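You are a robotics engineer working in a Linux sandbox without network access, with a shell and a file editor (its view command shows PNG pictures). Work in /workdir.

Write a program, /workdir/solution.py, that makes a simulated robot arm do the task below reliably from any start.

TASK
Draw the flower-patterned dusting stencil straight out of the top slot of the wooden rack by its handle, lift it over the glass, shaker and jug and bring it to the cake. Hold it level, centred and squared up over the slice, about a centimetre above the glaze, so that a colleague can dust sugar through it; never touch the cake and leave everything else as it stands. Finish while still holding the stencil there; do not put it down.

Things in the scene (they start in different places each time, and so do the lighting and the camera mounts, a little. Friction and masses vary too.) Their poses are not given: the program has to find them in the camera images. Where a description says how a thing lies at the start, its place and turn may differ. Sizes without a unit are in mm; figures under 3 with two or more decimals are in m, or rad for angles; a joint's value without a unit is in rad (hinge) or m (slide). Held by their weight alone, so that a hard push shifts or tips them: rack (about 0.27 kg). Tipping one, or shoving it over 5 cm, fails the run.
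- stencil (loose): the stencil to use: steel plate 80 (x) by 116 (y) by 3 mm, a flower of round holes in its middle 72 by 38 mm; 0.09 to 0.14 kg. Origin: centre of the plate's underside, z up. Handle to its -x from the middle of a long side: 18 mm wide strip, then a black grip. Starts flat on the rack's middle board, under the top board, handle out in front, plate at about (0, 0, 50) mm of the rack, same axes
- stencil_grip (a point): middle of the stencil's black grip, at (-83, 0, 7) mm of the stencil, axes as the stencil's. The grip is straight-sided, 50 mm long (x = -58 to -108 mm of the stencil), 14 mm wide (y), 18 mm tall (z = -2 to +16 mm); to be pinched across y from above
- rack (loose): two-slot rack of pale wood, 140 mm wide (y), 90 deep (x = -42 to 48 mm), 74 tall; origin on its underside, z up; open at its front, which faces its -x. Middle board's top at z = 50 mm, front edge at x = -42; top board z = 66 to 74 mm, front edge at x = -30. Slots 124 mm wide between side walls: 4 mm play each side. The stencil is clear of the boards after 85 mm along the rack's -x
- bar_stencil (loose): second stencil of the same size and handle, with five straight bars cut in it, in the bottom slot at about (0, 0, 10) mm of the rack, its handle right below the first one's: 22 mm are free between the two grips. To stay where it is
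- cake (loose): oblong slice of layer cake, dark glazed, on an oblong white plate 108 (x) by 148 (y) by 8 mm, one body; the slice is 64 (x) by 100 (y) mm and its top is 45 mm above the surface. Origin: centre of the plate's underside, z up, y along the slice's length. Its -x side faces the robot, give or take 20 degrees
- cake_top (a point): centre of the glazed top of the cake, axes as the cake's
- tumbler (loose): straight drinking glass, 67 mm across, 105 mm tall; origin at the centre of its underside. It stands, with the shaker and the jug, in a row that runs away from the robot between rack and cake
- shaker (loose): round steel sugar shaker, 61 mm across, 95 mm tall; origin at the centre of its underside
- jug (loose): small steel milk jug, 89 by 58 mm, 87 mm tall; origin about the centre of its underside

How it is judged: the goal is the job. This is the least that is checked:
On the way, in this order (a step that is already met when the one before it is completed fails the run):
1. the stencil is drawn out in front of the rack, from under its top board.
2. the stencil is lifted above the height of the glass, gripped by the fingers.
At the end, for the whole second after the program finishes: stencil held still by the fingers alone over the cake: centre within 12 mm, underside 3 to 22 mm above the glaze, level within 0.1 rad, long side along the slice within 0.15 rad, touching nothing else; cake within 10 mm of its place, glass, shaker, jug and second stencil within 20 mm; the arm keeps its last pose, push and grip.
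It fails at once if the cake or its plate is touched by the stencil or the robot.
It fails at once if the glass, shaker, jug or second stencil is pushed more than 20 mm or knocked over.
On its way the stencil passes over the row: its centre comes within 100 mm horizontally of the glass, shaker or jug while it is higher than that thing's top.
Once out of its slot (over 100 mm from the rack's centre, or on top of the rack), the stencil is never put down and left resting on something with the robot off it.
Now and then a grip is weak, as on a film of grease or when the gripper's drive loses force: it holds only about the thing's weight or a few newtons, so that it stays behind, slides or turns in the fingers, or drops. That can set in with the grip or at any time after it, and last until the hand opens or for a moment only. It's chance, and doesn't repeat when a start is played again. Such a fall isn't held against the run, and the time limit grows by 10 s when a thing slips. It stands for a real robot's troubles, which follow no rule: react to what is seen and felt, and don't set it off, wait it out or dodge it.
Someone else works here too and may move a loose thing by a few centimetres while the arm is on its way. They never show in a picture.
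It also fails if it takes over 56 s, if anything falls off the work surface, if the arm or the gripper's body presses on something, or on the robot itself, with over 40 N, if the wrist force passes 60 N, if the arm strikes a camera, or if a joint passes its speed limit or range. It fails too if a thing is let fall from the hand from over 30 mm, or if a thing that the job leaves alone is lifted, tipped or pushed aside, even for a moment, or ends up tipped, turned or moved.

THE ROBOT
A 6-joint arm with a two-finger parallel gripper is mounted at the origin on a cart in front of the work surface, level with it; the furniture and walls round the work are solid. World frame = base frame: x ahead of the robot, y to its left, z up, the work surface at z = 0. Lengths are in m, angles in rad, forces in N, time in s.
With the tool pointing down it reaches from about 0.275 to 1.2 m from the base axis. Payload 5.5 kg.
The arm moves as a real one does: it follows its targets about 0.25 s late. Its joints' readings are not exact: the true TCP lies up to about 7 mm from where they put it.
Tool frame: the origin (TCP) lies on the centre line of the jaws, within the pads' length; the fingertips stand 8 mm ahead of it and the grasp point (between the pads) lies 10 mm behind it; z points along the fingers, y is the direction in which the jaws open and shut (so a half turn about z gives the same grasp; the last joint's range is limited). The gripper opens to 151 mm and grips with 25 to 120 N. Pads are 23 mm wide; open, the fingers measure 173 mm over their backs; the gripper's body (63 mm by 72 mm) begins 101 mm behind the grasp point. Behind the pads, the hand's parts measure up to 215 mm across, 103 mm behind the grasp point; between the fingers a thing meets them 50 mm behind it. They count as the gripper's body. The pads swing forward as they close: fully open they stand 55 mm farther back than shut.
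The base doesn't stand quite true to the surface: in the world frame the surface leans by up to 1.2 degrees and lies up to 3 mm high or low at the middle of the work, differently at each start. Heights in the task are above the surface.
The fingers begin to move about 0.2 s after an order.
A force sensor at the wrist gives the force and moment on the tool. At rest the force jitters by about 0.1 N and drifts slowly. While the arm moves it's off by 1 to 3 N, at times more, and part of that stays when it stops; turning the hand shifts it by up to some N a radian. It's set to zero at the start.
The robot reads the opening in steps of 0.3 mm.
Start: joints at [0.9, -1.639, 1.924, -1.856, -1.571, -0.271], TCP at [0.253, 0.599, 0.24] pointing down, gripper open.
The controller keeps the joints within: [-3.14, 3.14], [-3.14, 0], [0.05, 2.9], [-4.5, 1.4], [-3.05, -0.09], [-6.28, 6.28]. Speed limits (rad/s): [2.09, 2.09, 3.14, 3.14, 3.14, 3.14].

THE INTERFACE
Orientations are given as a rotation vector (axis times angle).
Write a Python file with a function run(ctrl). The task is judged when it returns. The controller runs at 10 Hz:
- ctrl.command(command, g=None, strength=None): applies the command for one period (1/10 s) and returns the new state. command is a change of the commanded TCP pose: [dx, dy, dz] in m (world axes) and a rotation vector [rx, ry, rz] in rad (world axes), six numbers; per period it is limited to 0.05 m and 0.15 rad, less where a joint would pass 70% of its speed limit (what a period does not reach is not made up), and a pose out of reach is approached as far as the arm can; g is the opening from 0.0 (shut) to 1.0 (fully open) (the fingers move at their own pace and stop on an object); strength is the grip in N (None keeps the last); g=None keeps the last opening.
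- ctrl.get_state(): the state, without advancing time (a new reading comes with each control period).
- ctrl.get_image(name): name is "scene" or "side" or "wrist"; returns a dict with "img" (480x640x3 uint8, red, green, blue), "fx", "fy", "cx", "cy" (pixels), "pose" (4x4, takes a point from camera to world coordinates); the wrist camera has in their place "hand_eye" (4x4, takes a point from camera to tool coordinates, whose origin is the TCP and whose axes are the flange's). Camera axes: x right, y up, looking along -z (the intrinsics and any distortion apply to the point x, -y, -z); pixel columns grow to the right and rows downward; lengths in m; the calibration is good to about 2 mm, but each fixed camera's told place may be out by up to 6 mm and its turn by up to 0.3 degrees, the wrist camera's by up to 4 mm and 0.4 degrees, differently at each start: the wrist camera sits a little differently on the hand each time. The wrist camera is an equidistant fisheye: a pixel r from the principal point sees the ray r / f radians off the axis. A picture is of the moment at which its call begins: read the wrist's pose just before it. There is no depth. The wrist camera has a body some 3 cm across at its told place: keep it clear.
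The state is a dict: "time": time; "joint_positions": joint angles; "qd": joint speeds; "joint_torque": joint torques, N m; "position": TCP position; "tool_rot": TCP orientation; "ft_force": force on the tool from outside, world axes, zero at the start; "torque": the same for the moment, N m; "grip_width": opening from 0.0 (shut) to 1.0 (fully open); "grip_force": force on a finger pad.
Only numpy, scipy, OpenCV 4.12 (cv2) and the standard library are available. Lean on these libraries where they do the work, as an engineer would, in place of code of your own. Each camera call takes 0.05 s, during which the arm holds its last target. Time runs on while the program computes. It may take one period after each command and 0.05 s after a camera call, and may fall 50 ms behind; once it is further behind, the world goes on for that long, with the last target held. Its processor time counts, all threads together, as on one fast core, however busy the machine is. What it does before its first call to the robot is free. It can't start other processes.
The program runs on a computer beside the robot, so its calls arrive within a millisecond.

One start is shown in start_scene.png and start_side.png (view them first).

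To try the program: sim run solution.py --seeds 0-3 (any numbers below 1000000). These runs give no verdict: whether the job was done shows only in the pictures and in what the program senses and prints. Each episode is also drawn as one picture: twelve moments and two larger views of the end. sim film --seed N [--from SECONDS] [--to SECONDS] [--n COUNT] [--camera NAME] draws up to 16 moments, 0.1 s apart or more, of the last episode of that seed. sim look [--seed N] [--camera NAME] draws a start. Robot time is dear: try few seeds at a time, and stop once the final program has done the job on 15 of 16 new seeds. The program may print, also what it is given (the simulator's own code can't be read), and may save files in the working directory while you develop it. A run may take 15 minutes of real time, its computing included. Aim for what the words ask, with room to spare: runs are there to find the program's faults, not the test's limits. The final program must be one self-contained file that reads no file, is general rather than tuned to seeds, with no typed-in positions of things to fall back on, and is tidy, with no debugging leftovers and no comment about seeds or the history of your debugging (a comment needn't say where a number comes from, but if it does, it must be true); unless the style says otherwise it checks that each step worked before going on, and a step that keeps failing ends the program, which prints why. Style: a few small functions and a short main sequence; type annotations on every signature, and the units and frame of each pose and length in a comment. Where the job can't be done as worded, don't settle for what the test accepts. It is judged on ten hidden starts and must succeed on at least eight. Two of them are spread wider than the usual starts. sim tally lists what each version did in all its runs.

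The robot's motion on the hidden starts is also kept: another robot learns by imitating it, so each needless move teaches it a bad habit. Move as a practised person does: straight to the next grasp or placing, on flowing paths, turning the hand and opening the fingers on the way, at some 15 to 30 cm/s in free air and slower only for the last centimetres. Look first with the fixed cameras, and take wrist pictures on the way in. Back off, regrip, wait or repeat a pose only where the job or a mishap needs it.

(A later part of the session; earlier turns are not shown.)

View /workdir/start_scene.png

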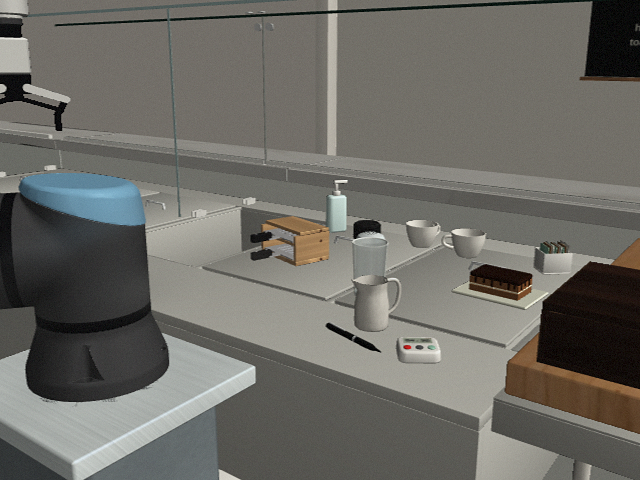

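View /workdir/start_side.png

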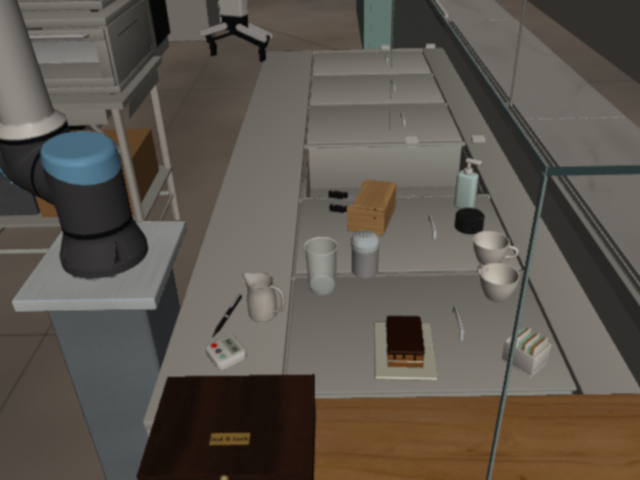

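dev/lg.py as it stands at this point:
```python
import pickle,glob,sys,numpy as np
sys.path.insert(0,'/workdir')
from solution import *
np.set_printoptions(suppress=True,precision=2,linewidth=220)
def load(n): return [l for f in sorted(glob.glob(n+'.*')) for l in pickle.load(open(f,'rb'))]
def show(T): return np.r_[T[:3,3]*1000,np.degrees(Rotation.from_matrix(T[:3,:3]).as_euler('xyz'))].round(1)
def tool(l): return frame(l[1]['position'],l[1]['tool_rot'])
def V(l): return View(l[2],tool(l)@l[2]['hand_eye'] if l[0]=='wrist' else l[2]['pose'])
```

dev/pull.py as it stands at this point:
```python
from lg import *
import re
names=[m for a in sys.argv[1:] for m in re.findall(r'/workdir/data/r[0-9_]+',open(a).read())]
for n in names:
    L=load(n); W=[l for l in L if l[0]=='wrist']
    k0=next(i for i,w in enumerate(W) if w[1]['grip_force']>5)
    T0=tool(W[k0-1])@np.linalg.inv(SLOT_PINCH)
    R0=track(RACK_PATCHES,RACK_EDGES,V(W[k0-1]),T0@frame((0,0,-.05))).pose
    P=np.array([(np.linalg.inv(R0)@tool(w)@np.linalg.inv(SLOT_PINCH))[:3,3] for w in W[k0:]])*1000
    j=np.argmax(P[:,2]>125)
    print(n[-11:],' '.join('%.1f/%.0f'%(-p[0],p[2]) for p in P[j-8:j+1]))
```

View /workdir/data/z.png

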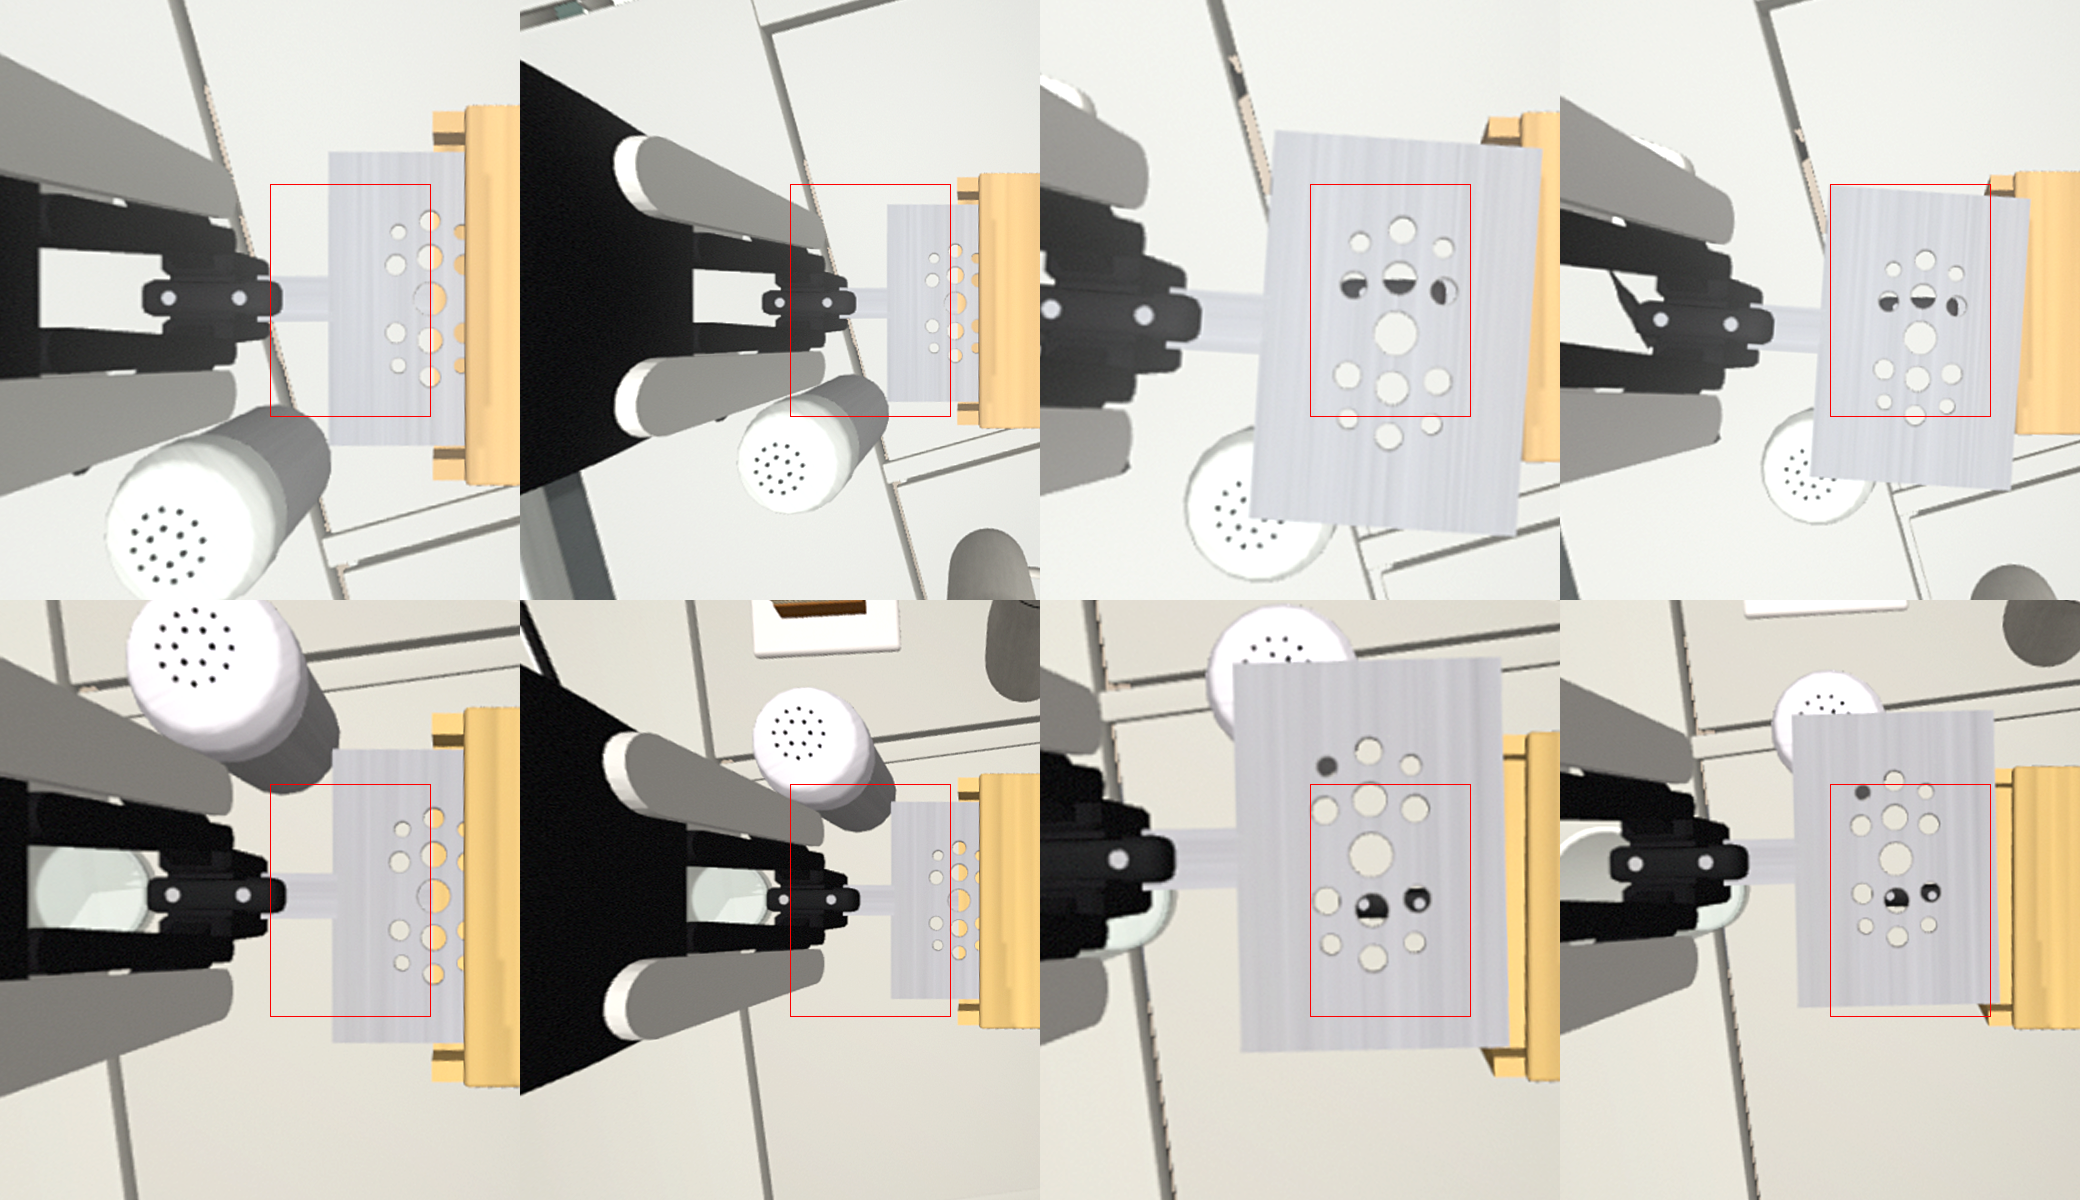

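```bash
cd /workdir && cat > dev/shk2.py <<'E'
from lg import *
n='data/r24699_4747'
L=load(n); W=[l for l in L if l[0]=='wrist']
k0=next(i for i,w in enumerate(W) if w[1]['grip_force']>5)
T0=tool(W[k0-1])@np.linalg.inv(SLOT_PINCH)
R0=track(RACK_PATCHES,RACK_EDGES,V(W[k0-1]),T0@frame((0,0,-.05))).pose
print(show(R0))
rows=[]
for z in (0.0,0.105):
  row=[]
  for k in (k0-14,k0-10,k0+8,k0+12,k0+14):
    v=V(W[k]); xs=np.arange(-.32,-.12,.0005); ys=np.arange(-.1,.1,.0005)
    P=np.stack([*np.meshgrid(xs,ys),np.full((len(ys),len(xs)),z)],-1)
    px=v.project(apply(R0,P.reshape(-1,3))).reshape(len(ys),len(xs),2).astype(np.float32)
    im=cv2.remap(v.image[...,::-1],px,None,cv2.INTER_CUBIC); im=cv2.convertScaleAbs(im,alpha=1.3)
    f=lambda x,y:(int((x-xs[0])/.0005),int((y-ys[0])/.0005))
    cv2.rectangle(im,f(-.196,-.007),f(-.045,.007),(0,0,255),1)
    row.append(im)
  rows.append(np.hstack(row))
S=[l for l in L if l[0]=='side']; C=[l for l in L if l[0]=='scene']
ex=[]
for l in (S[0],S[-1],C[0],C[-1]):
    v=V(l); c=v.project(apply(R0,np.array([-.17,0,.05]))).astype(int)
    ex.append(cv2.resize(v.image[c[1]-50:c[1]+50,c[0]-62:c[0]+63,::-1],None,fx=4,fy=4,interpolation=cv2.INTER_CUBIC))
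rows.append(np.hstack(ex))
cv2.imwrite('data/z.png',np.vstack(rows))
E
python3 dev/shk2.py
```

View /workdir/data/z.png

```text
[648.6  42.7   1.6  -0.   -0.    7.4]
```

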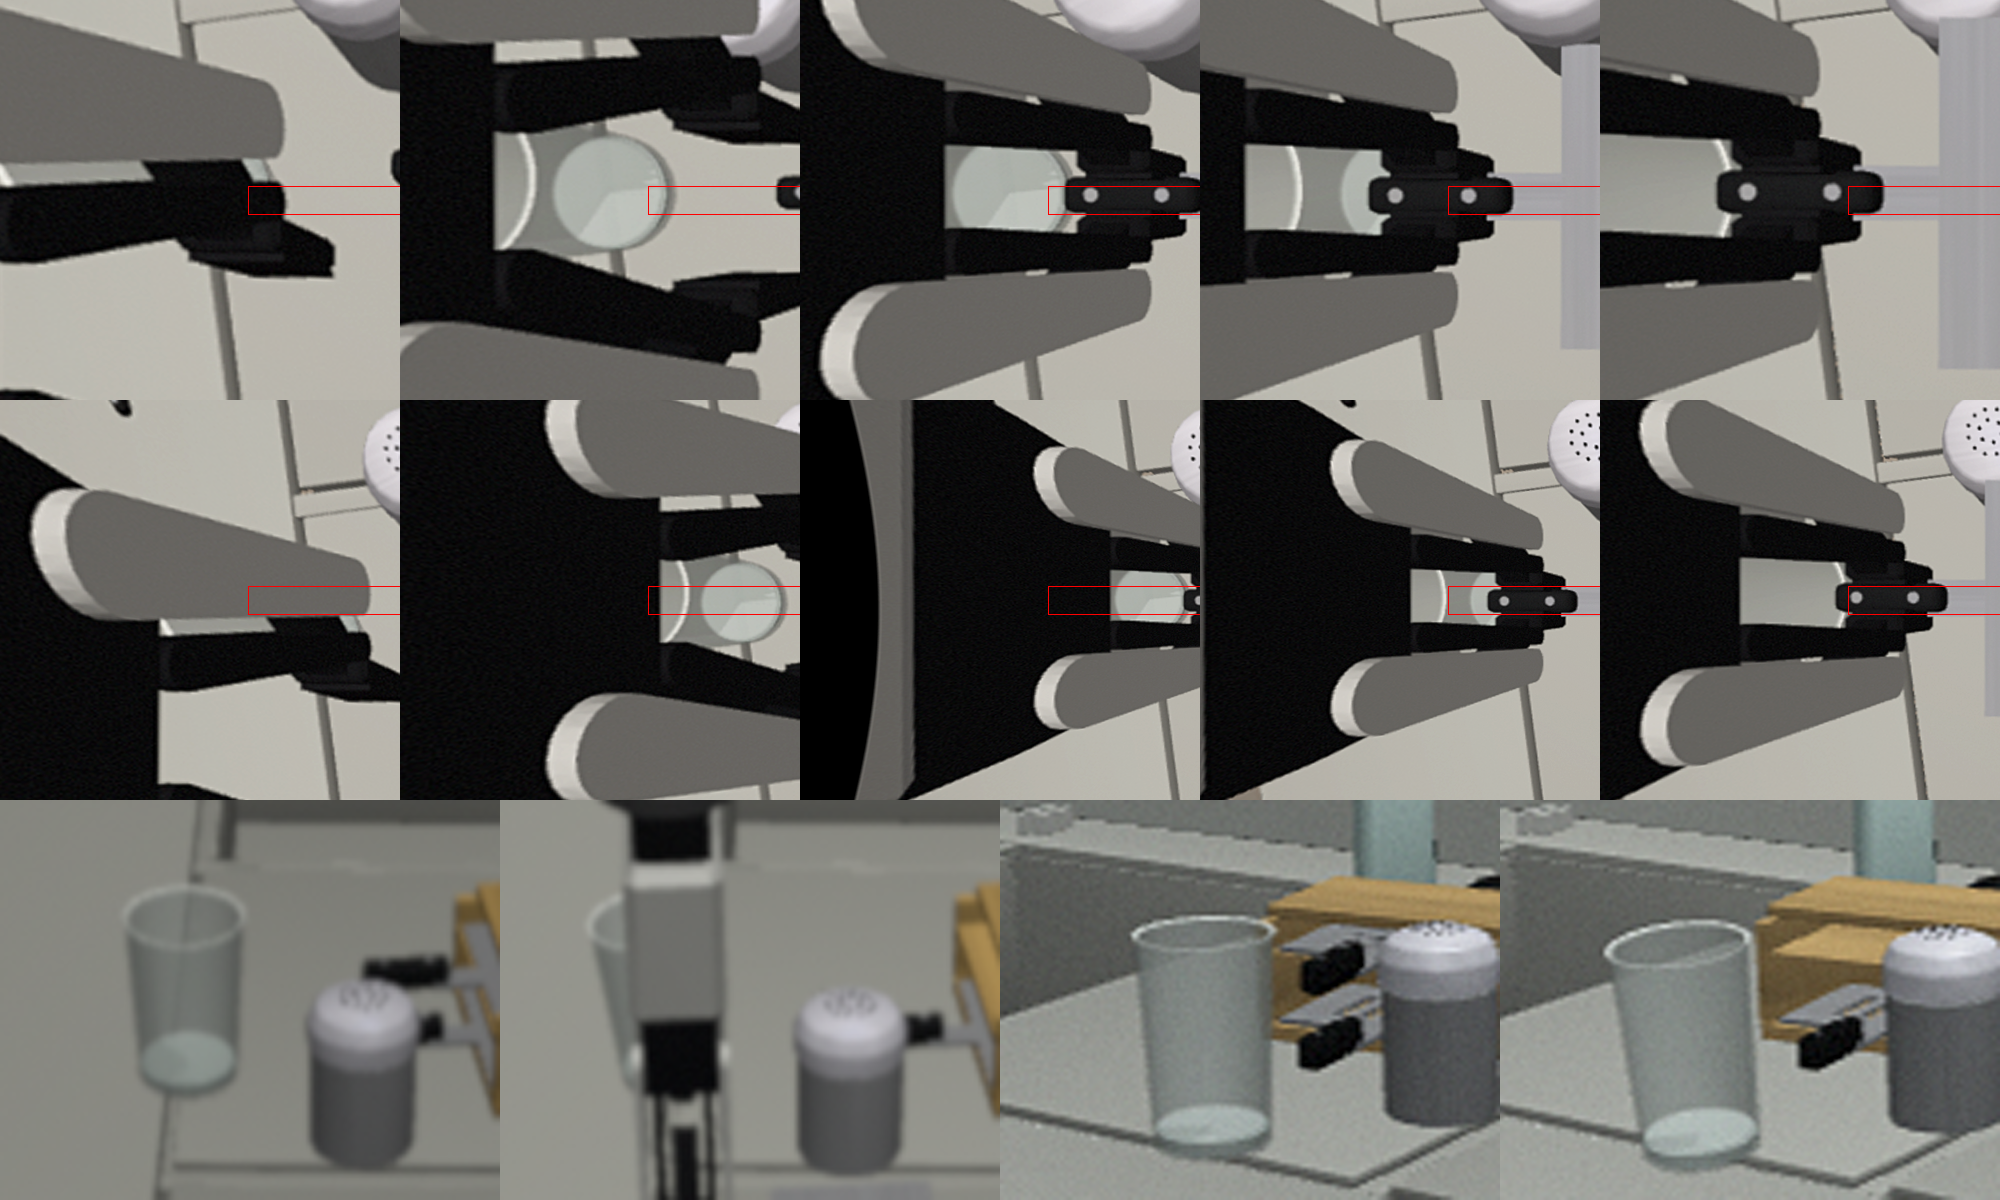

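```bash
cd /workdir && cat dev/k.py; ls data | sed 's/[0-9]\+/N/g' | sort | uniq -c; ls pics | sed 's/[0-9]\+/N/g' | sort | uniq -c; sim --help 2>&1 | head -30
```

View /workdir/data/k0.png

```text
from lg import *
D=[pickle.load(open(f,'rb'))['side'] for f in glob.glob('data/start_*.pkl')]
P=np.eye(4); P[:3,3]=np.mean([d['pose'][:3,3] for d in D],0); P[:3,:3]=Rotation.from_matrix([d['pose'][:3,:3] for d in D]).mean().as_matrix()
ims=[]
for f in sorted(glob.glob('data/lk/*.png')):
    im=cv2.imread(f); v=View({**D[0],'img':im[...,::-1].copy()},P)
    T,s=search(RACK_PATCHES,[v],frame((.6,-.02,0)),(.15,.36,.5))
    T=fit(RACK_EDGES,[v],T,np.array([.01,.01,1e-4,1e-4,1e-4,.1])).pose
    c=v.project(apply(T,np.array([-.1,0,.03]))); k=1.3*np.linalg.norm(T[:3,3]-P[:3,3])/1.3*1.25
    M=np.array([[k,0,125-k*c[0]],[0,k,95-k*c[1]]]); o=cv2.warpAffine(im,M,(250,190),flags=cv2.INTER_CUBIC)
    q=v.project(apply(T,np.array([(-.04,-.058,0),(-.128,-.058,0),(-.128,.058,0),(-.04,.058,0)])))
    cv2.polylines(o,[(np.c_[q,np.ones(4)]@M.T).round().astype(np.int32)],False,(0,0,255),1); cv2.putText(o,f[-7:-4],(2,12),0,.45,(0,255,255),1); ims.append(o)
for j in (0,1): cv2.imwrite(f'data/k{j}.png',np.vstack([np.hstack(ims[i:i+8]) for i in range(48*j,48*j+48,8)]))
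      1 a.txt
      1 b.txt
      1 ex.pkl
     23 ex_N.png
      2 kN.png
      1 lk
      1 m_scene.png
      1 m_side.png
      1 o.txt
      1 o_hang.txt
      1 o_moved.txt
     47 rN_N.N
      4 run_N_N.pkl
     12 scene_N.png
     12 side_N.png
     14 start_N_N.pkl
      2 yN.png
      1 z.png
      2 zN.png
     55 film_N_N.png
     28 look_N.png
      4 part_N_N.png
usage: sim [-h] {run,look,film,tally} ...

positional arguments:
  {run,look,film,tally}

options:
  -h, --help            show this help message and exit
```

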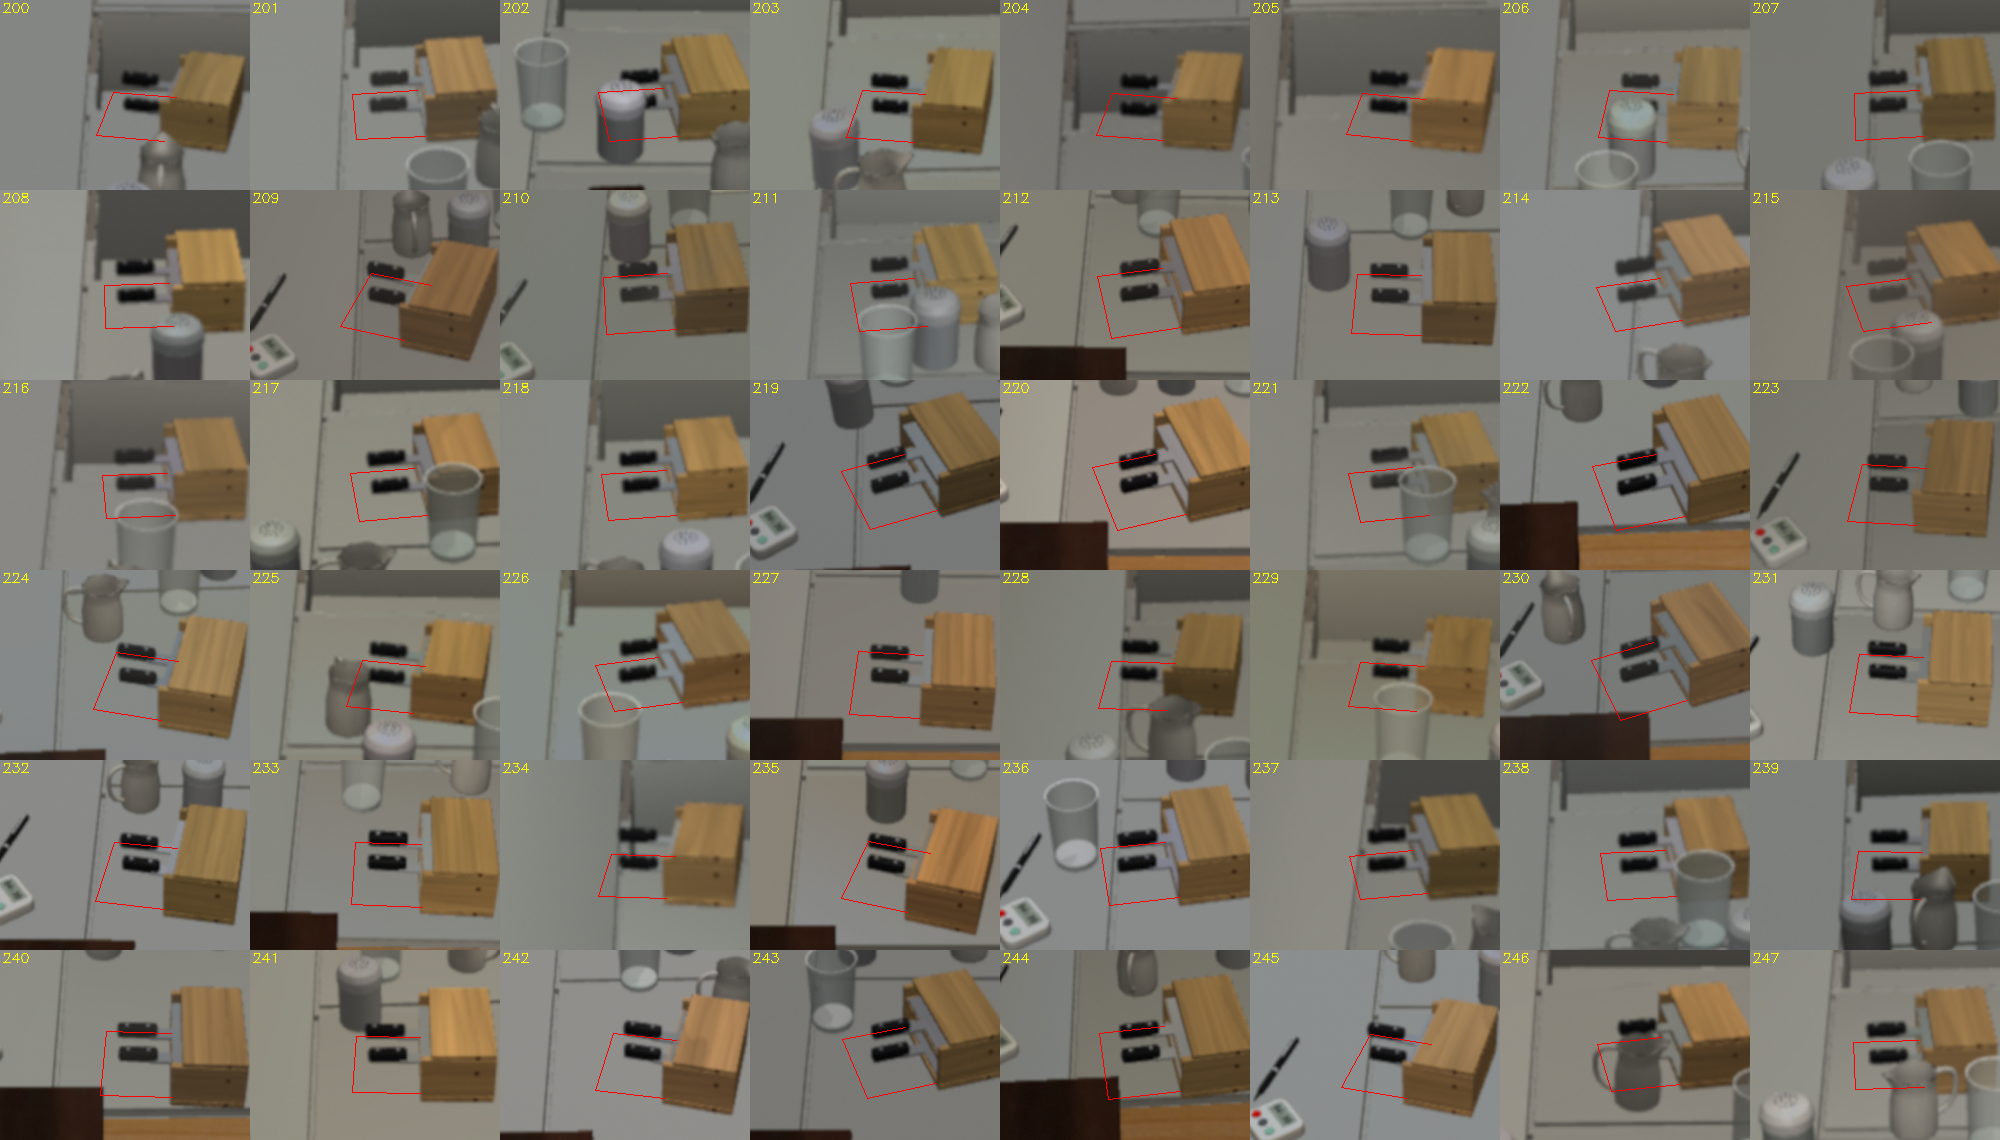

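```bash
cd /workdir && cat > dev/carve.py <<'E'
from lg import *
import re,time
names=[m for a in ('data/b.txt','data/a.txt') for m in re.findall(r'/workdir/data/r[0-9_]+',open(a).read())]
ims=[]
for n in names:
    L=load(n); W=[l for l in L if l[0]=='wrist']
    k0=next(i for i,w in enumerate(W) if w[1]['grip_force']>5)
    T0=tool(W[k0-1])@np.linalg.inv(SLOT_PINCH)
    R0=track(RACK_PATCHES,RACK_EDGES,V(W[k0-1]),T0@frame((0,0,-.05))).pose
    vs=[V(w) for w in W[:k0] if gap(tool(w),T0@SLOT_PINCH)<.2]
    fx=[V([l for l in L if l[0]==c][0]) for c in ('side','scene')]
    xs=np.arange(-.26,-.02,.001); ys=np.arange(-.12,.12,.001)
    P=np.stack([*np.meshgrid(xs,ys),np.full((len(ys),len(xs)),.058)],-1)
    def b(v):
        px=v.project(apply(R0,P.reshape(-1,3))).reshape(len(ys),len(xs),2).astype(np.float32)
        return cv2.remap(v.cues['bare'],px/2-.25,None,cv2.INTER_LINEAR)
    t=time.time(); vs[0].cues; t=time.time()-t
    A=np.array([b(v) for v in vs]); B=np.max([b(v) for v in fx],0)
    im=(np.dstack([B,A.max(0),A.max(0)])*255).astype(np.uint8); im=cv2.resize(im,None,fx=2,fy=2)
    f=lambda x,y:(int((x-xs[0])/.0005),int((y-ys[0])/.0005))
    cv2.rectangle(im,f(-.129,-.058),f(-.049,.058),(0,0,255),1); cv2.rectangle(im,f(-.197,-.007),f(-.129,.007),(0,0,255),1)
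    ims.append(im); print(len(vs),t)
cv2.imwrite('data/z.png',np.vstack([np.hstack(ims[i:i+4]) for i in range(0,12,4)]))
E
python3 dev/carve.py
```

View /workdir/data/z.png

```text
16 0.006767988204956055
16 0.0022096633911132812
17 0.0018248558044433594
17 0.0021181106567382812
16 0.0024378299713134766
17 0.002184152603149414
17 0.0017981529235839844
16 0.0027663707733154297
17 0.0019991397857666016
16 0.001916646957397461
17 0.0017769336700439453
17 0.001760244369506836
```

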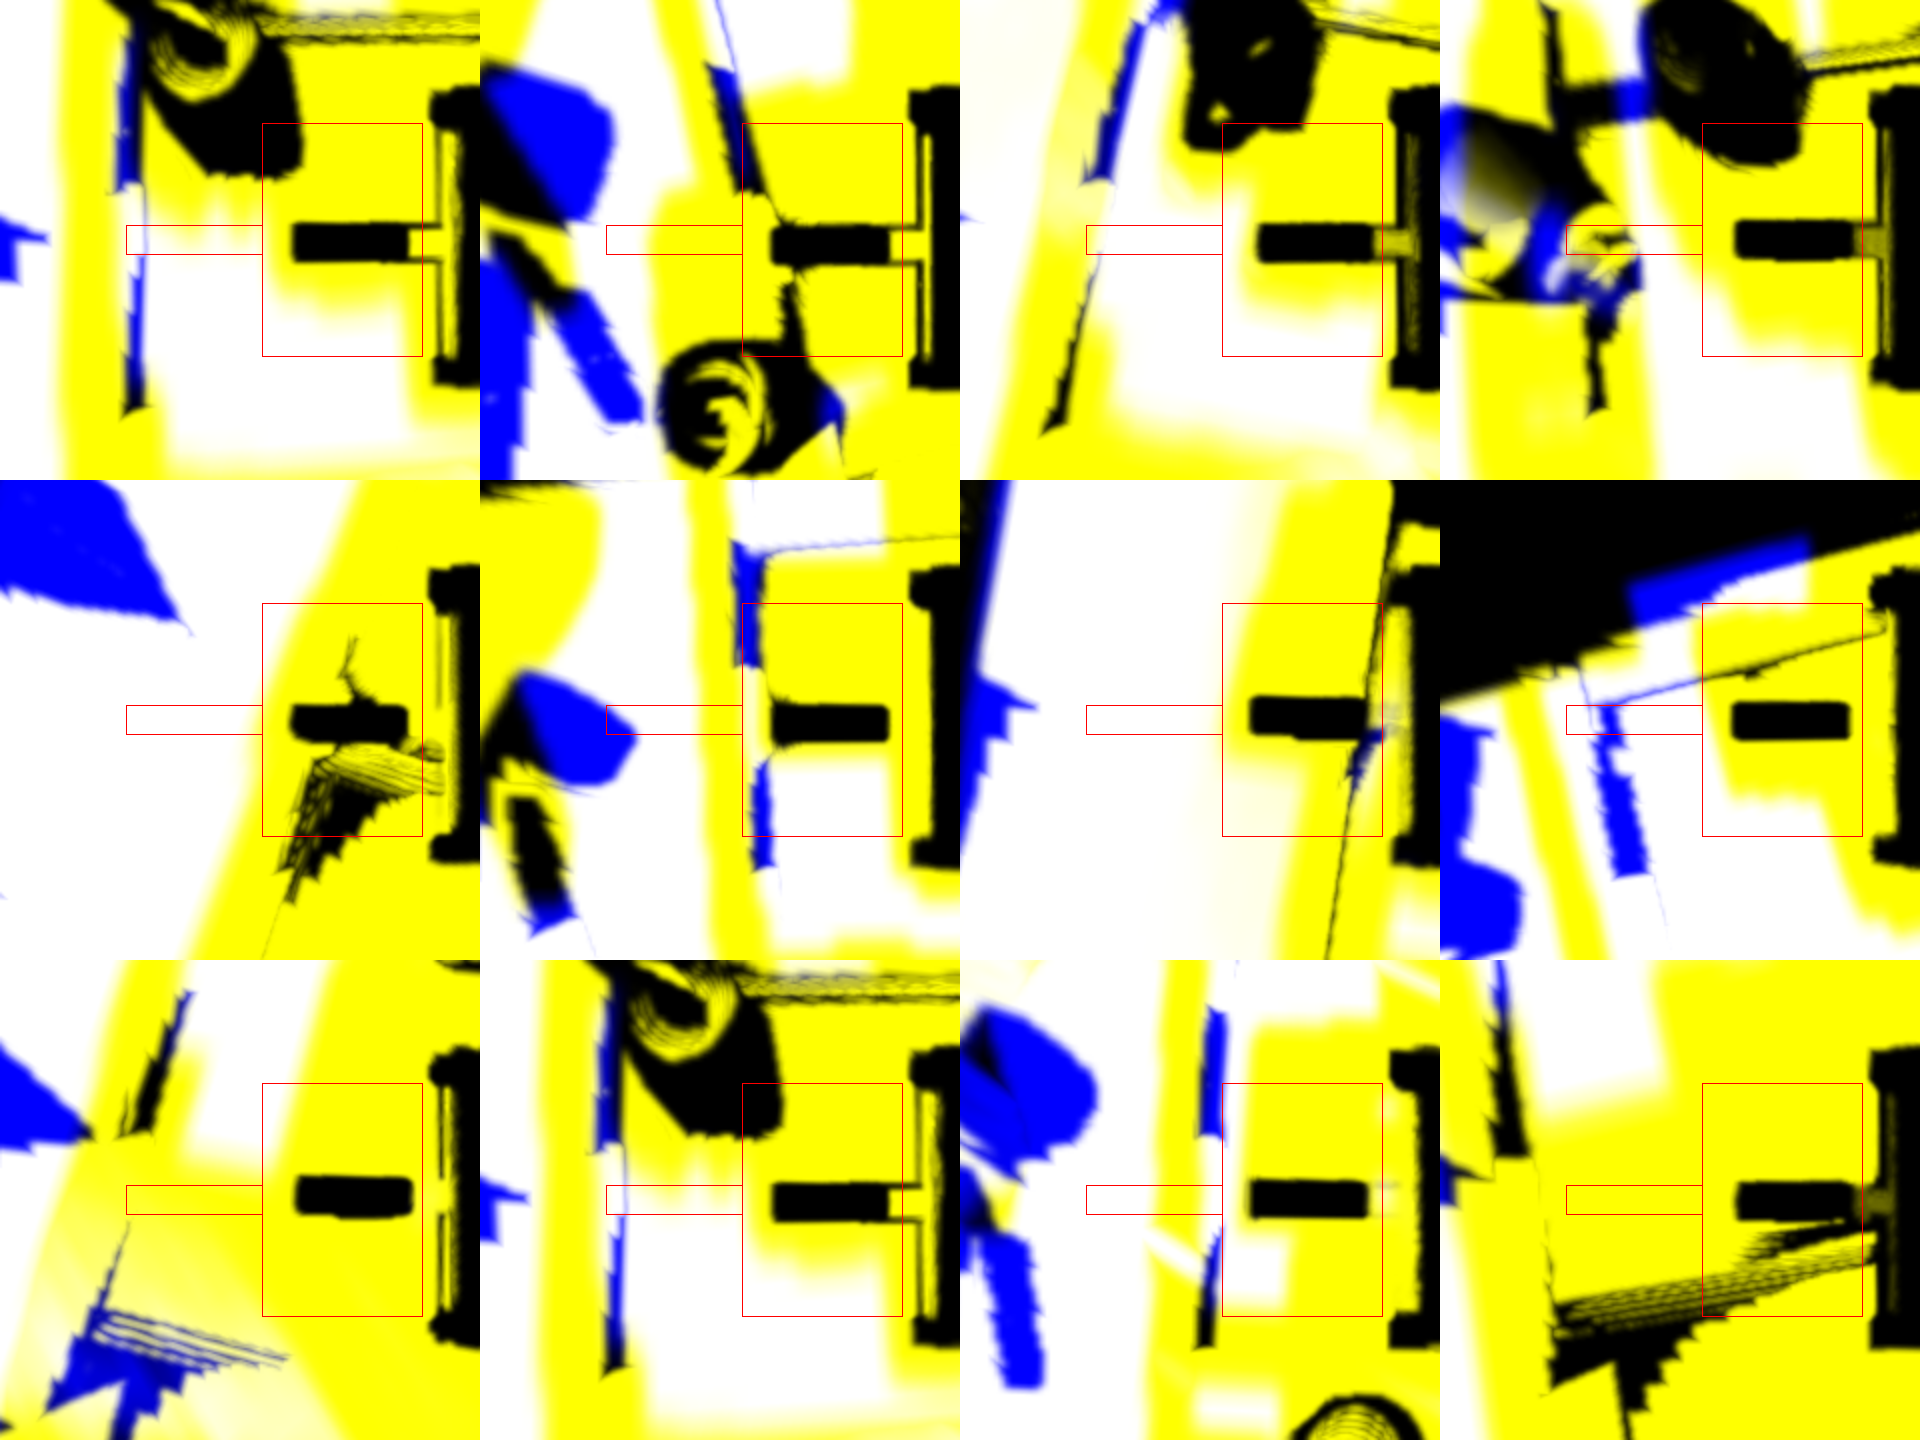

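```bash
cd /workdir && cat > dev/feet.py <<'E'
from lg import *
import re,time
names=[m for a in sys.argv[1:] for m in re.findall(r'/workdir/data/r[0-9_]+',open(a).read())]
ims=[]
S=.001
xs=np.arange(-.30,0,S); ys=np.arange(-.16,.16,S)
k=np.arange(-35,36)*S; KX,KY=np.meshgrid(k,k); KR=np.hypot(KX,KY)+1e-9
RING=np.exp(-.5*((KR-.030)/.0012)**2); RING/=RING.sum()
KC=(RING*(KX**2-KY**2)/KR**2).astype(np.float32); KS=(RING*2*KX*KY/KR**2).astype(np.float32)
for n in names:
    L=load(n); W=[l for l in L if l[0]=='wrist']
    k0=next(i for i,w in enumerate(W) if w[1]['grip_force']>5)
    T0=tool(W[k0-1])@np.linalg.inv(SLOT_PINCH)
    R0=track(RACK_PATCHES,RACK_EDGES,V(W[k0-1]),T0@frame((0,0,-.05))).pose
    vs=[V(w) for w in W[:k0] if gap(tool(w),T0@SLOT_PINCH)<.2][:-4]
    P=np.stack([*np.meshgrid(xs,ys),np.full((len(ys),len(xs)),.001)],-1).astype(np.float32)
    C=0;Sn=0;M=0;SS=[]
    t=time.time()
    for v in vs:
        px=v.project(apply(R0.astype(np.float32),P))
        g=cv2.remap(v.image[...,1],px,None,cv2.INTER_LINEAR).astype(np.float32); M=M+g/len(vs)
        g=cv2.GaussianBlur(g,(0,0),1)
        gx,gy=cv2.Sobel(g,-1,1,0)/8,cv2.Sobel(g,-1,0,1)/8; m=gx*gx+gy*gy+1.0
        C=C+(gx*gx-gy*gy)/m/len(vs); Sn=Sn+2*gx*gy/m/len(vs)
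    sc=cv2.filter2D(C,-1,KC)+cv2.filter2D(Sn,-1,KS); t=(time.time()-t)/len(vs)
    im=cv2.cvtColor(cv2.resize(np.clip(M*1.3,0,255).astype(np.uint8),None,fx=1.6,fy=1.6),cv2.COLOR_GRAY2BGR)
    f=lambda x,y:(int((x-xs[0])/S*1.6),int((y-ys[0])/S*1.6))
    pk=np.argwhere((sc==cv2.dilate(sc,np.ones((41,41))))&(sc>.09))
    for r,c in pk:
        cv2.circle(im,f(xs[c],ys[r]),52,(0,255,0) if sc[r,c]>.15 else (255,0,0),1); cv2.putText(im,'%.2f'%sc[r,c],f(xs[c]-.01,ys[r]),0,.5,(0,0,255),2)
    cv2.rectangle(im,f(-.129,-.058),f(-.049,.058),(0,0,255),1); cv2.rectangle(im,f(-.197,-.007),f(-.129,.007),(0,0,255),1)
    ims.append(im); print(len(vs),round(t,4),[(round(xs[c]*1e3),round(ys[r]*1e3),round(float(sc[r,c]),2)) for r,c in pk])
while len(ims)%4: ims.append(ims[0]*0)
cv2.imwrite('data/z.png',np.vstack([np.hstack(ims[i:i+4]) for i in range(0,len(ims),4)]))
E
python3 dev/feet.py data/b.txt data/a.txt
```

View /workdir/data/z.png

```text
12 0.005 [(-252, -134, 0.13), (-173, -114, 0.17), (-50, -101, 0.12), (-96, -100, 0.17), (-151, -80, 0.27), (-104, -41, 0.11), (-72, -41, 0.15), (-185, -19, 0.12), (-243, 6, 0.11), (-185, 12, 0.12), (-72, 35, 0.15), (-9, 42, 0.12), (-249, 70, 0.13), (-242, 146, 0.13), (-190, 151, 0.12)]
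12 0.0041 [(-199, -150, 0.18), (-141, -137, 0.17), (-286, -92, 0.11), (-184, -91, 0.14), (-9, -67, 0.14), (-79, -63, 0.13), (-79, -39, 0.16), (-115, -37, 0.16), (-168, -8, 0.16), (-156, 25, 0.12), (-80, 41, 0.19), (-10, 42, 0.13), (-10, 67, 0.13), (-166, 81, 0.14), (-126, 82, 0.31), (-253, 88, 0.12), (-70, 103, 0.23), (-175, 125, 0.11), (-11, 144, 0.15), (-121, 154, 0.18), (-63, 158, 0.33)]
13 0.0048 [(-70, -160, 0.1), (-219, -155, 0.11), (-1, -150, 0.15), (-161, -142, 0.18), (-225, -115, 0.15), (-117, -103, 0.57), (-59, -101, 0.19), (-28, -95, 0.09), (-11, -68, 0.12), (-72, -41, 0.18), (-238, -16, 0.17), (-180, -11, 0.17), (-72, 35, 0.18), (-13, 41, 0.11), (-252, 67, 0.13), (-199, 68, 0.09), (-267, 138, 0.17), (-211, 153, 0.13)]
13 0.0045 [(-203, -160, 0.18), (-15, -160, 0.29), (-47, -159, 0.28), (-262, -156, 0.15), (-152, -119, 0.21), (-257, -117, 0.11), (-1, -87, 0.15), (-193, -84, 0.1), (-121, -83, 0.38), (-62, -82, 0.23), (-71, -51, 0.21), (-256, -46, 0.1), (-154, -10, 0.09), (-212, -5, 0.42), (-71, 36, 0.19), (-179, 40, 0.11), (-14, 41, 0.1), (-238, 75, 0.14), (-172, 126, 0.11), (-168, 154, 0.11), (-226, 159, 0.13)]
12 0.0048 [(-38, -126, 0.16), (-97, -124, 0.16), (-108, -94, 0.14), (-5, -68, 0.13), (-121, -59, 0.16), (-63, -50, 0.26), (-188, -12, 0.1), (-140, -3, 0.11), (-81, 59, 0.23), (-226, 71, 0.12), (-166, 84, 0.14), (-180, 126, 0.19)]
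13 0.0048 [(-12, -160, 0.25), (-181, -150, 0.16), (-125, -150, 0.27), (-263, -127, 0.13), (-34, -100, 0.15), (-119, -94, 0.25), (-172, -91, 0.12), (-62, -89, 0.16), (-65, -49, 0.13), (-116, -38, 0.16), (-248, -11, 0.17), (-172, -10, 0.17), (-197, 16, 0.12), (-169, 24, 0.15), (-60, 32, 0.14), (-111, 34, 0.18), (-161, 89, 0.12), (-105, 118, 0.16), (-162, 124, 0.17), (-104, 146, 0.15), (-274, 148, 0.14), (-211, 158, 0.11)]
13 0.0047 [(-300, -157, 0.12), (-21, -152, 0.31), (-83, -147, 0.14), (-86, -119, 0.13), (-248, -117, 0.1), (-213, -101, 0.11), (-33, -94, 0.16), (-36, -66, 0.16), (-1, -66, 0.13), (-95, -44, 0.21), (-105, 35, 0.2), (-51, 36, 0.21), (-1, 41, 0.1), (-220, 68, 0.11), (-114, 84, 0.15), (-58, 96, 0.15), (-118, 114, 0.16)]
12 0.0046 [(-67, -160, 0.17), (-10, -160, 0.24), (-111, -147, 0.11), (-239, -114, 0.12), (-215, -103, 0.12), (-4, -98, 0.17), (-65, -87, 0.3), (-7, -70, 0.13), (-201, -54, 0.16), (-69, -36, 0.24), (-98, -24, 0.22), (-182, -6, 0.22), (-242, 10, 0.12), (-70, 34, 0.16), (-11, 41, 0.11), (-222, 67, 0.12), (-157, 94, 0.1), (-300, 111, 0.1), (-151, 128, 0.12), (-248, 134, 0.1), (-202, 145, 0.13), (-145, 152, 0.11)]
13 0.0049 [(-205, -158, 0.17), (-149, -143, 0.16), (-240, -108, 0.12), (-5, -66, 0.1), (-70, -44, 0.14), (-238, -16, 0.16), (-183, -12, 0.16), (-246, 11, 0.13), (-194, 21, 0.13), (-12, 41, 0.11), (-72, 57, 0.2), (-11, 73, 0.14), (-133, 119, 0.16), (-32, 144, 0.14), (-286, 151, 0.16), (-215, 156, 0.09)]
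12 0.0052 [(-252, -134, 0.13), (-173, -114, 0.17), (-50, -101, 0.12), (-96, -100, 0.17), (-151, -80, 0.27), (-104, -41, 0.11), (-72, -41, 0.15), (-185, -19, 0.12), (-243, 6, 0.11), (-185, 12, 0.12), (-72, 35, 0.15), (-9, 42, 0.12), (-249, 70, 0.13), (-242, 146, 0.13), (-190, 151, 0.12)]
13 0.0053 [(-175, -157, 0.18), (-122, -142, 0.16), (-183, -100, 0.12), (-267, -97, 0.14), (-120, -23, 0.16), (-95, -23, 0.13), (-178, -17, 0.19), (-121, 16, 0.14), (-74, 34, 0.14), (-182, 64, 0.11), (-237, 67, 0.11), (-130, 121, 0.29), (-182, 124, 0.15), (-1, 125, 0.26), (-61, 133, 0.42), (-189, 159, 0.13)]
13 0.0053 [(-226, -160, 0.13), (-283, -144, 0.11), (-225, -104, 0.14), (-72, -41, 0.16), (-103, -5, 0.11), (-141, -2, 0.13), (-169, 5, 0.11), (-70, 10, 0.15), (-202, 11, 0.16), (-260, 16, 0.11), (-4, 40, 0.1), (-70, 45, 0.16), (-252, 76, 0.09), (-241, 135, 0.15), (-238, 159, 0.14)]
```

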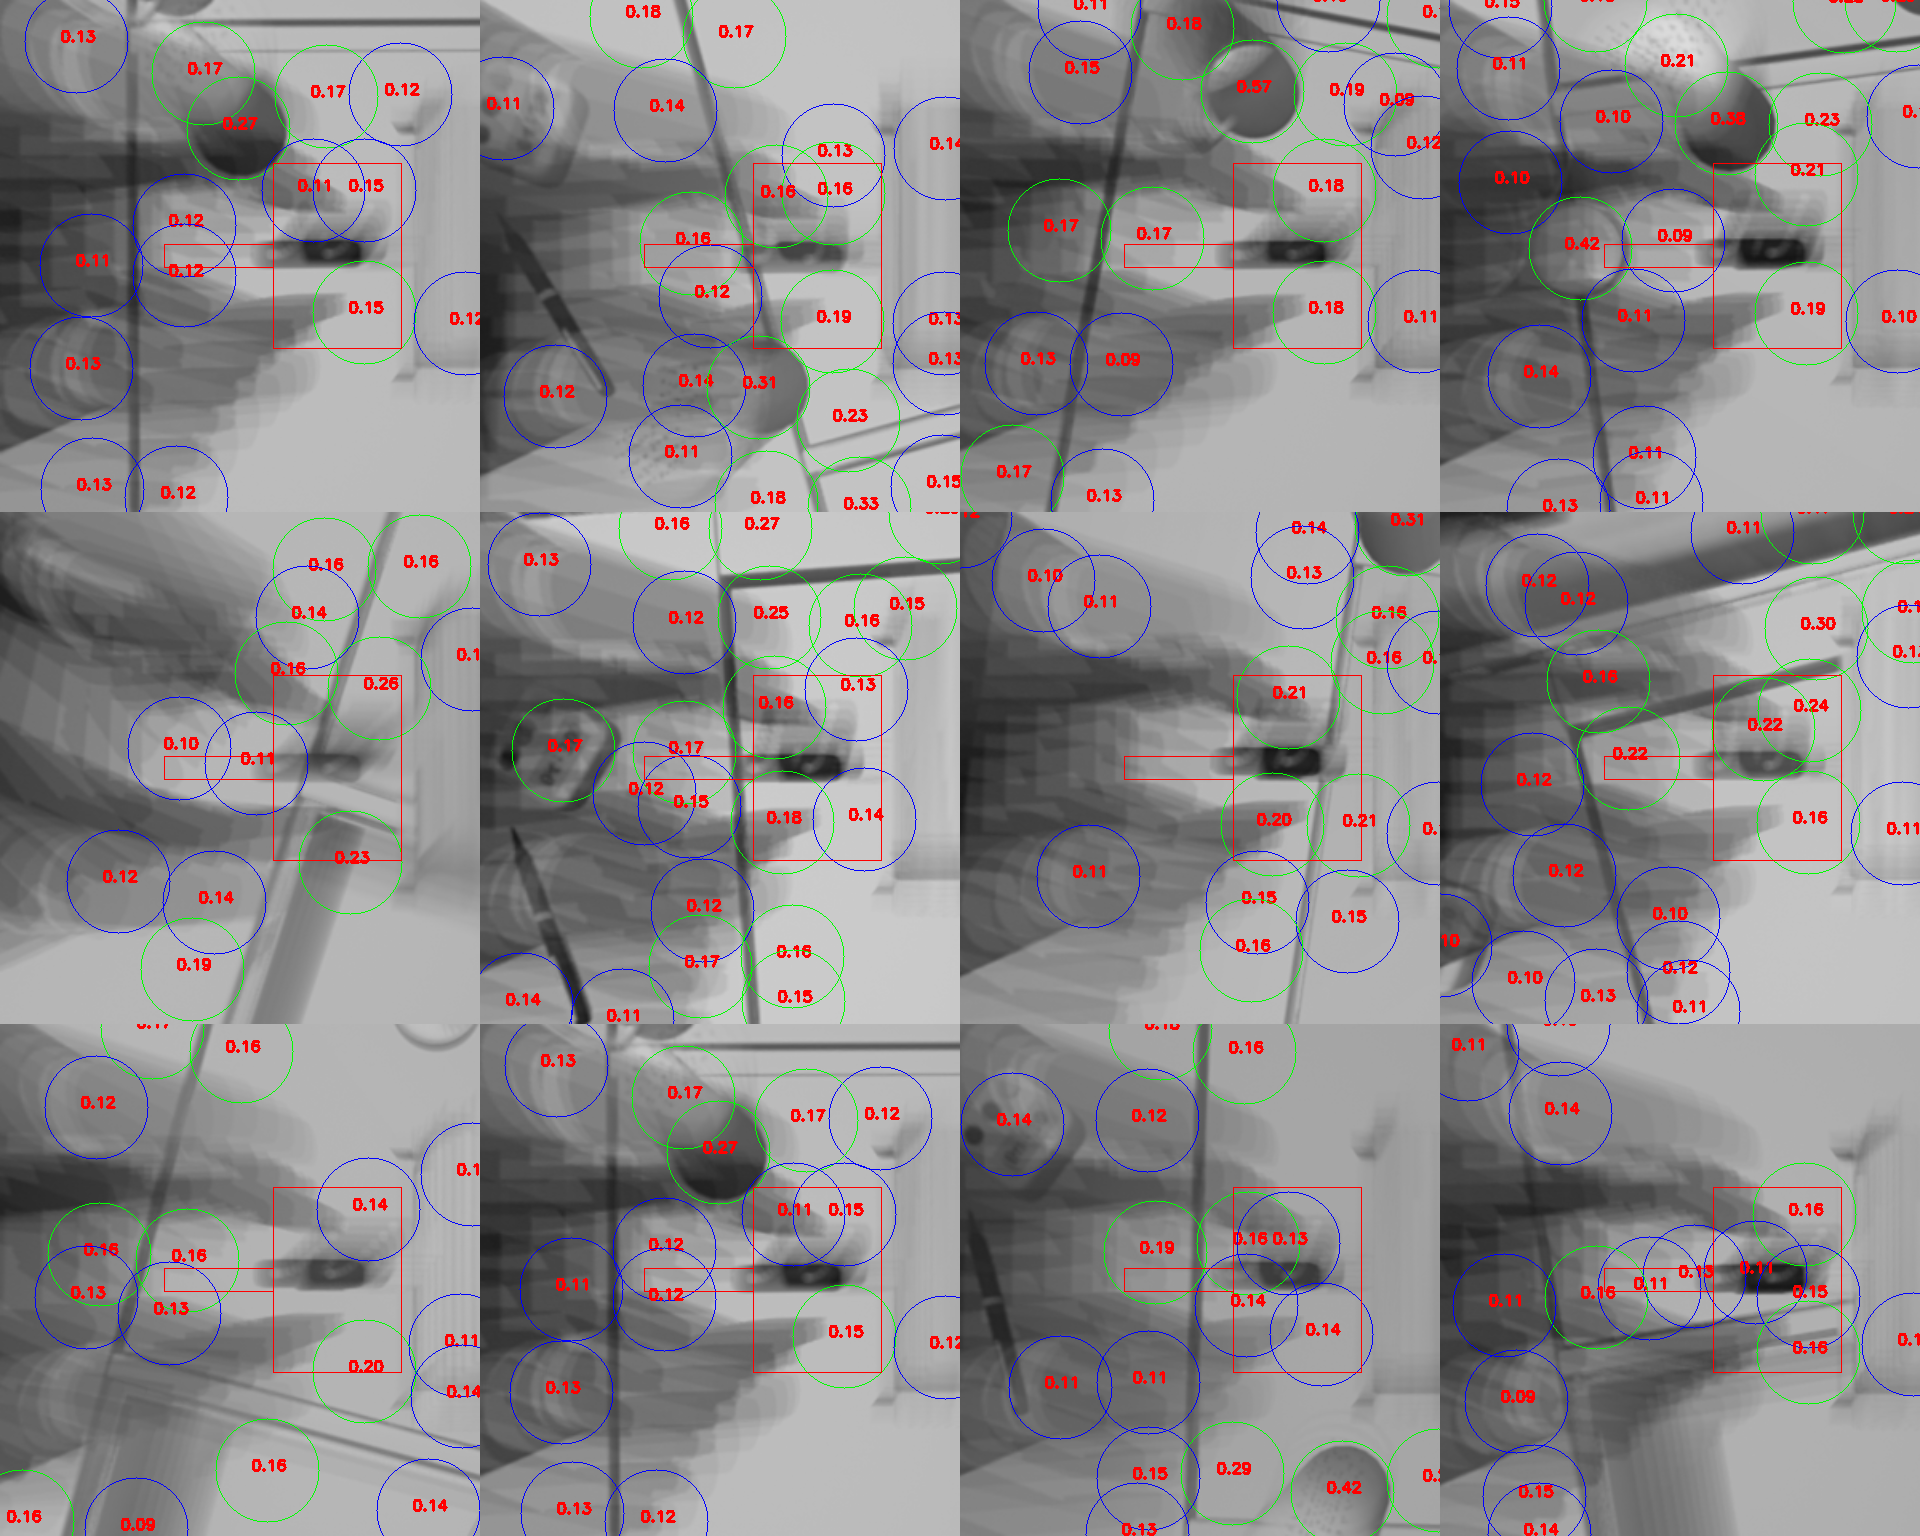

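```bash
cd /workdir && cat > dev/feet.py <<'E'
from lg import *
import re,time
names=[m for a in sys.argv[1:] for m in re.findall(r'/workdir/data/r[0-9_]+',open(a).read())]
ims=[]
S=.001
xs=np.arange(-.28,0,S); ys=np.arange(-.16,.16,S)
for n in names:
    L=load(n); W=[l for l in L if l[0]=='wrist']
    k0=next(i for i,w in enumerate(W) if w[1]['grip_force']>5)
    T0=tool(W[k0-1])@np.linalg.inv(SLOT_PINCH)
    R0=track(RACK_PATCHES,RACK_EDGES,V(W[k0-1]),T0@frame((0,0,-.05))).pose
    vs=[V(w) for w in W[:k0] if gap(tool(w),T0@SLOT_PINCH)<.2][:-4]
    P=np.stack([*np.meshgrid(xs,ys),np.full((len(ys),len(xs)),.001)],-1).astype(np.float32)
    M=0;A=[];out=[]
    for v in vs:
        px=v.project(apply(R0.astype(np.float32),P))
        g=cv2.remap(v.image[...,1],px,None,cv2.INTER_LINEAR); M=M+g/len(vs)
        g=cv2.GaussianBlur(g.astype(np.float32),(0,0),1.3)
        gx,gy=cv2.Sobel(g,-1,1,0),cv2.Sobel(g,-1,0,1)
        e=cv2.Canny((gx*8).astype(np.int16),(gy*8).astype(np.int16),80,140,L2gradient=True)
        r,c=np.nonzero(e); m=np.hypot(gx[r,c],gy[r,c])
        a=np.histogram2d(r-30*gy[r,c]/m,c-30*gx[r,c]/m,(np.arange(len(ys)+1)-.5,np.arange(len(xs)+1)-.5))[0]
        A.append(cv2.GaussianBlur(a,(0,0),1.5)*2*np.pi*1.5**2)
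    A=np.sort(A,0); sc=A[-4:].mean(0); sm=A.mean(0)
    im=cv2.cvtColor(cv2.resize(np.clip(M*1.3,0,255).astype(np.uint8),None,fx=1.6,fy=1.6),cv2.COLOR_GRAY2BGR)
    f=lambda x,y:(int((x-xs[0])/S*1.6),int((y-ys[0])/S*1.6))
    pk=np.argwhere((sc==cv2.dilate(sc,np.ones((41,41))))&(sc>11))
    for r,c in pk:
        cv2.circle(im,f(xs[c],ys[r]),48,(0,255,0) if sc[r,c]>25 else (255,0,0),1); cv2.putText(im,'%.0f'%sc[r,c],f(xs[c]-.01,ys[r]),0,.5,(0,0,255),2)
    cv2.rectangle(im,f(-.129,-.058),f(-.049,.058),(0,0,255),1); cv2.rectangle(im,f(-.197,-.007),f(-.129,.007),(0,0,255),1)
    ims.append(im); print(n[-4:],sorted([(round(sc[r,c]),round(sm[r,c]),round(xs[c]*1e3),round(ys[r]*1e3)) for r,c in pk])[::-1][:5])
while len(ims)%4: ims.append(ims[0]*0)
cv2.imwrite('data/z.png',np.vstack([np.hstack(ims[i:i+4]) for i in range(0,len(ims),4)]))
E
python3 dev/feet.py data/b.txt data/a.txt
```

```text
4745 [(59, 31, -151, -80)]
4742 [(48, 35, -126, 81)]
4743 [(59, 49, -118, -103), (18, 6, -136, -128)]
4747 [(58, 42, -120, -84), (50, 34, -212, -3)]
3303 []
3304 []
3307 [(36, 32, -21, -152)]
3308 []
3340 []
3348 [(59, 31, -151, -80)]
3356 [(60, 45, -61, 133), (11, 5, -125, -24)]
3364 []
```

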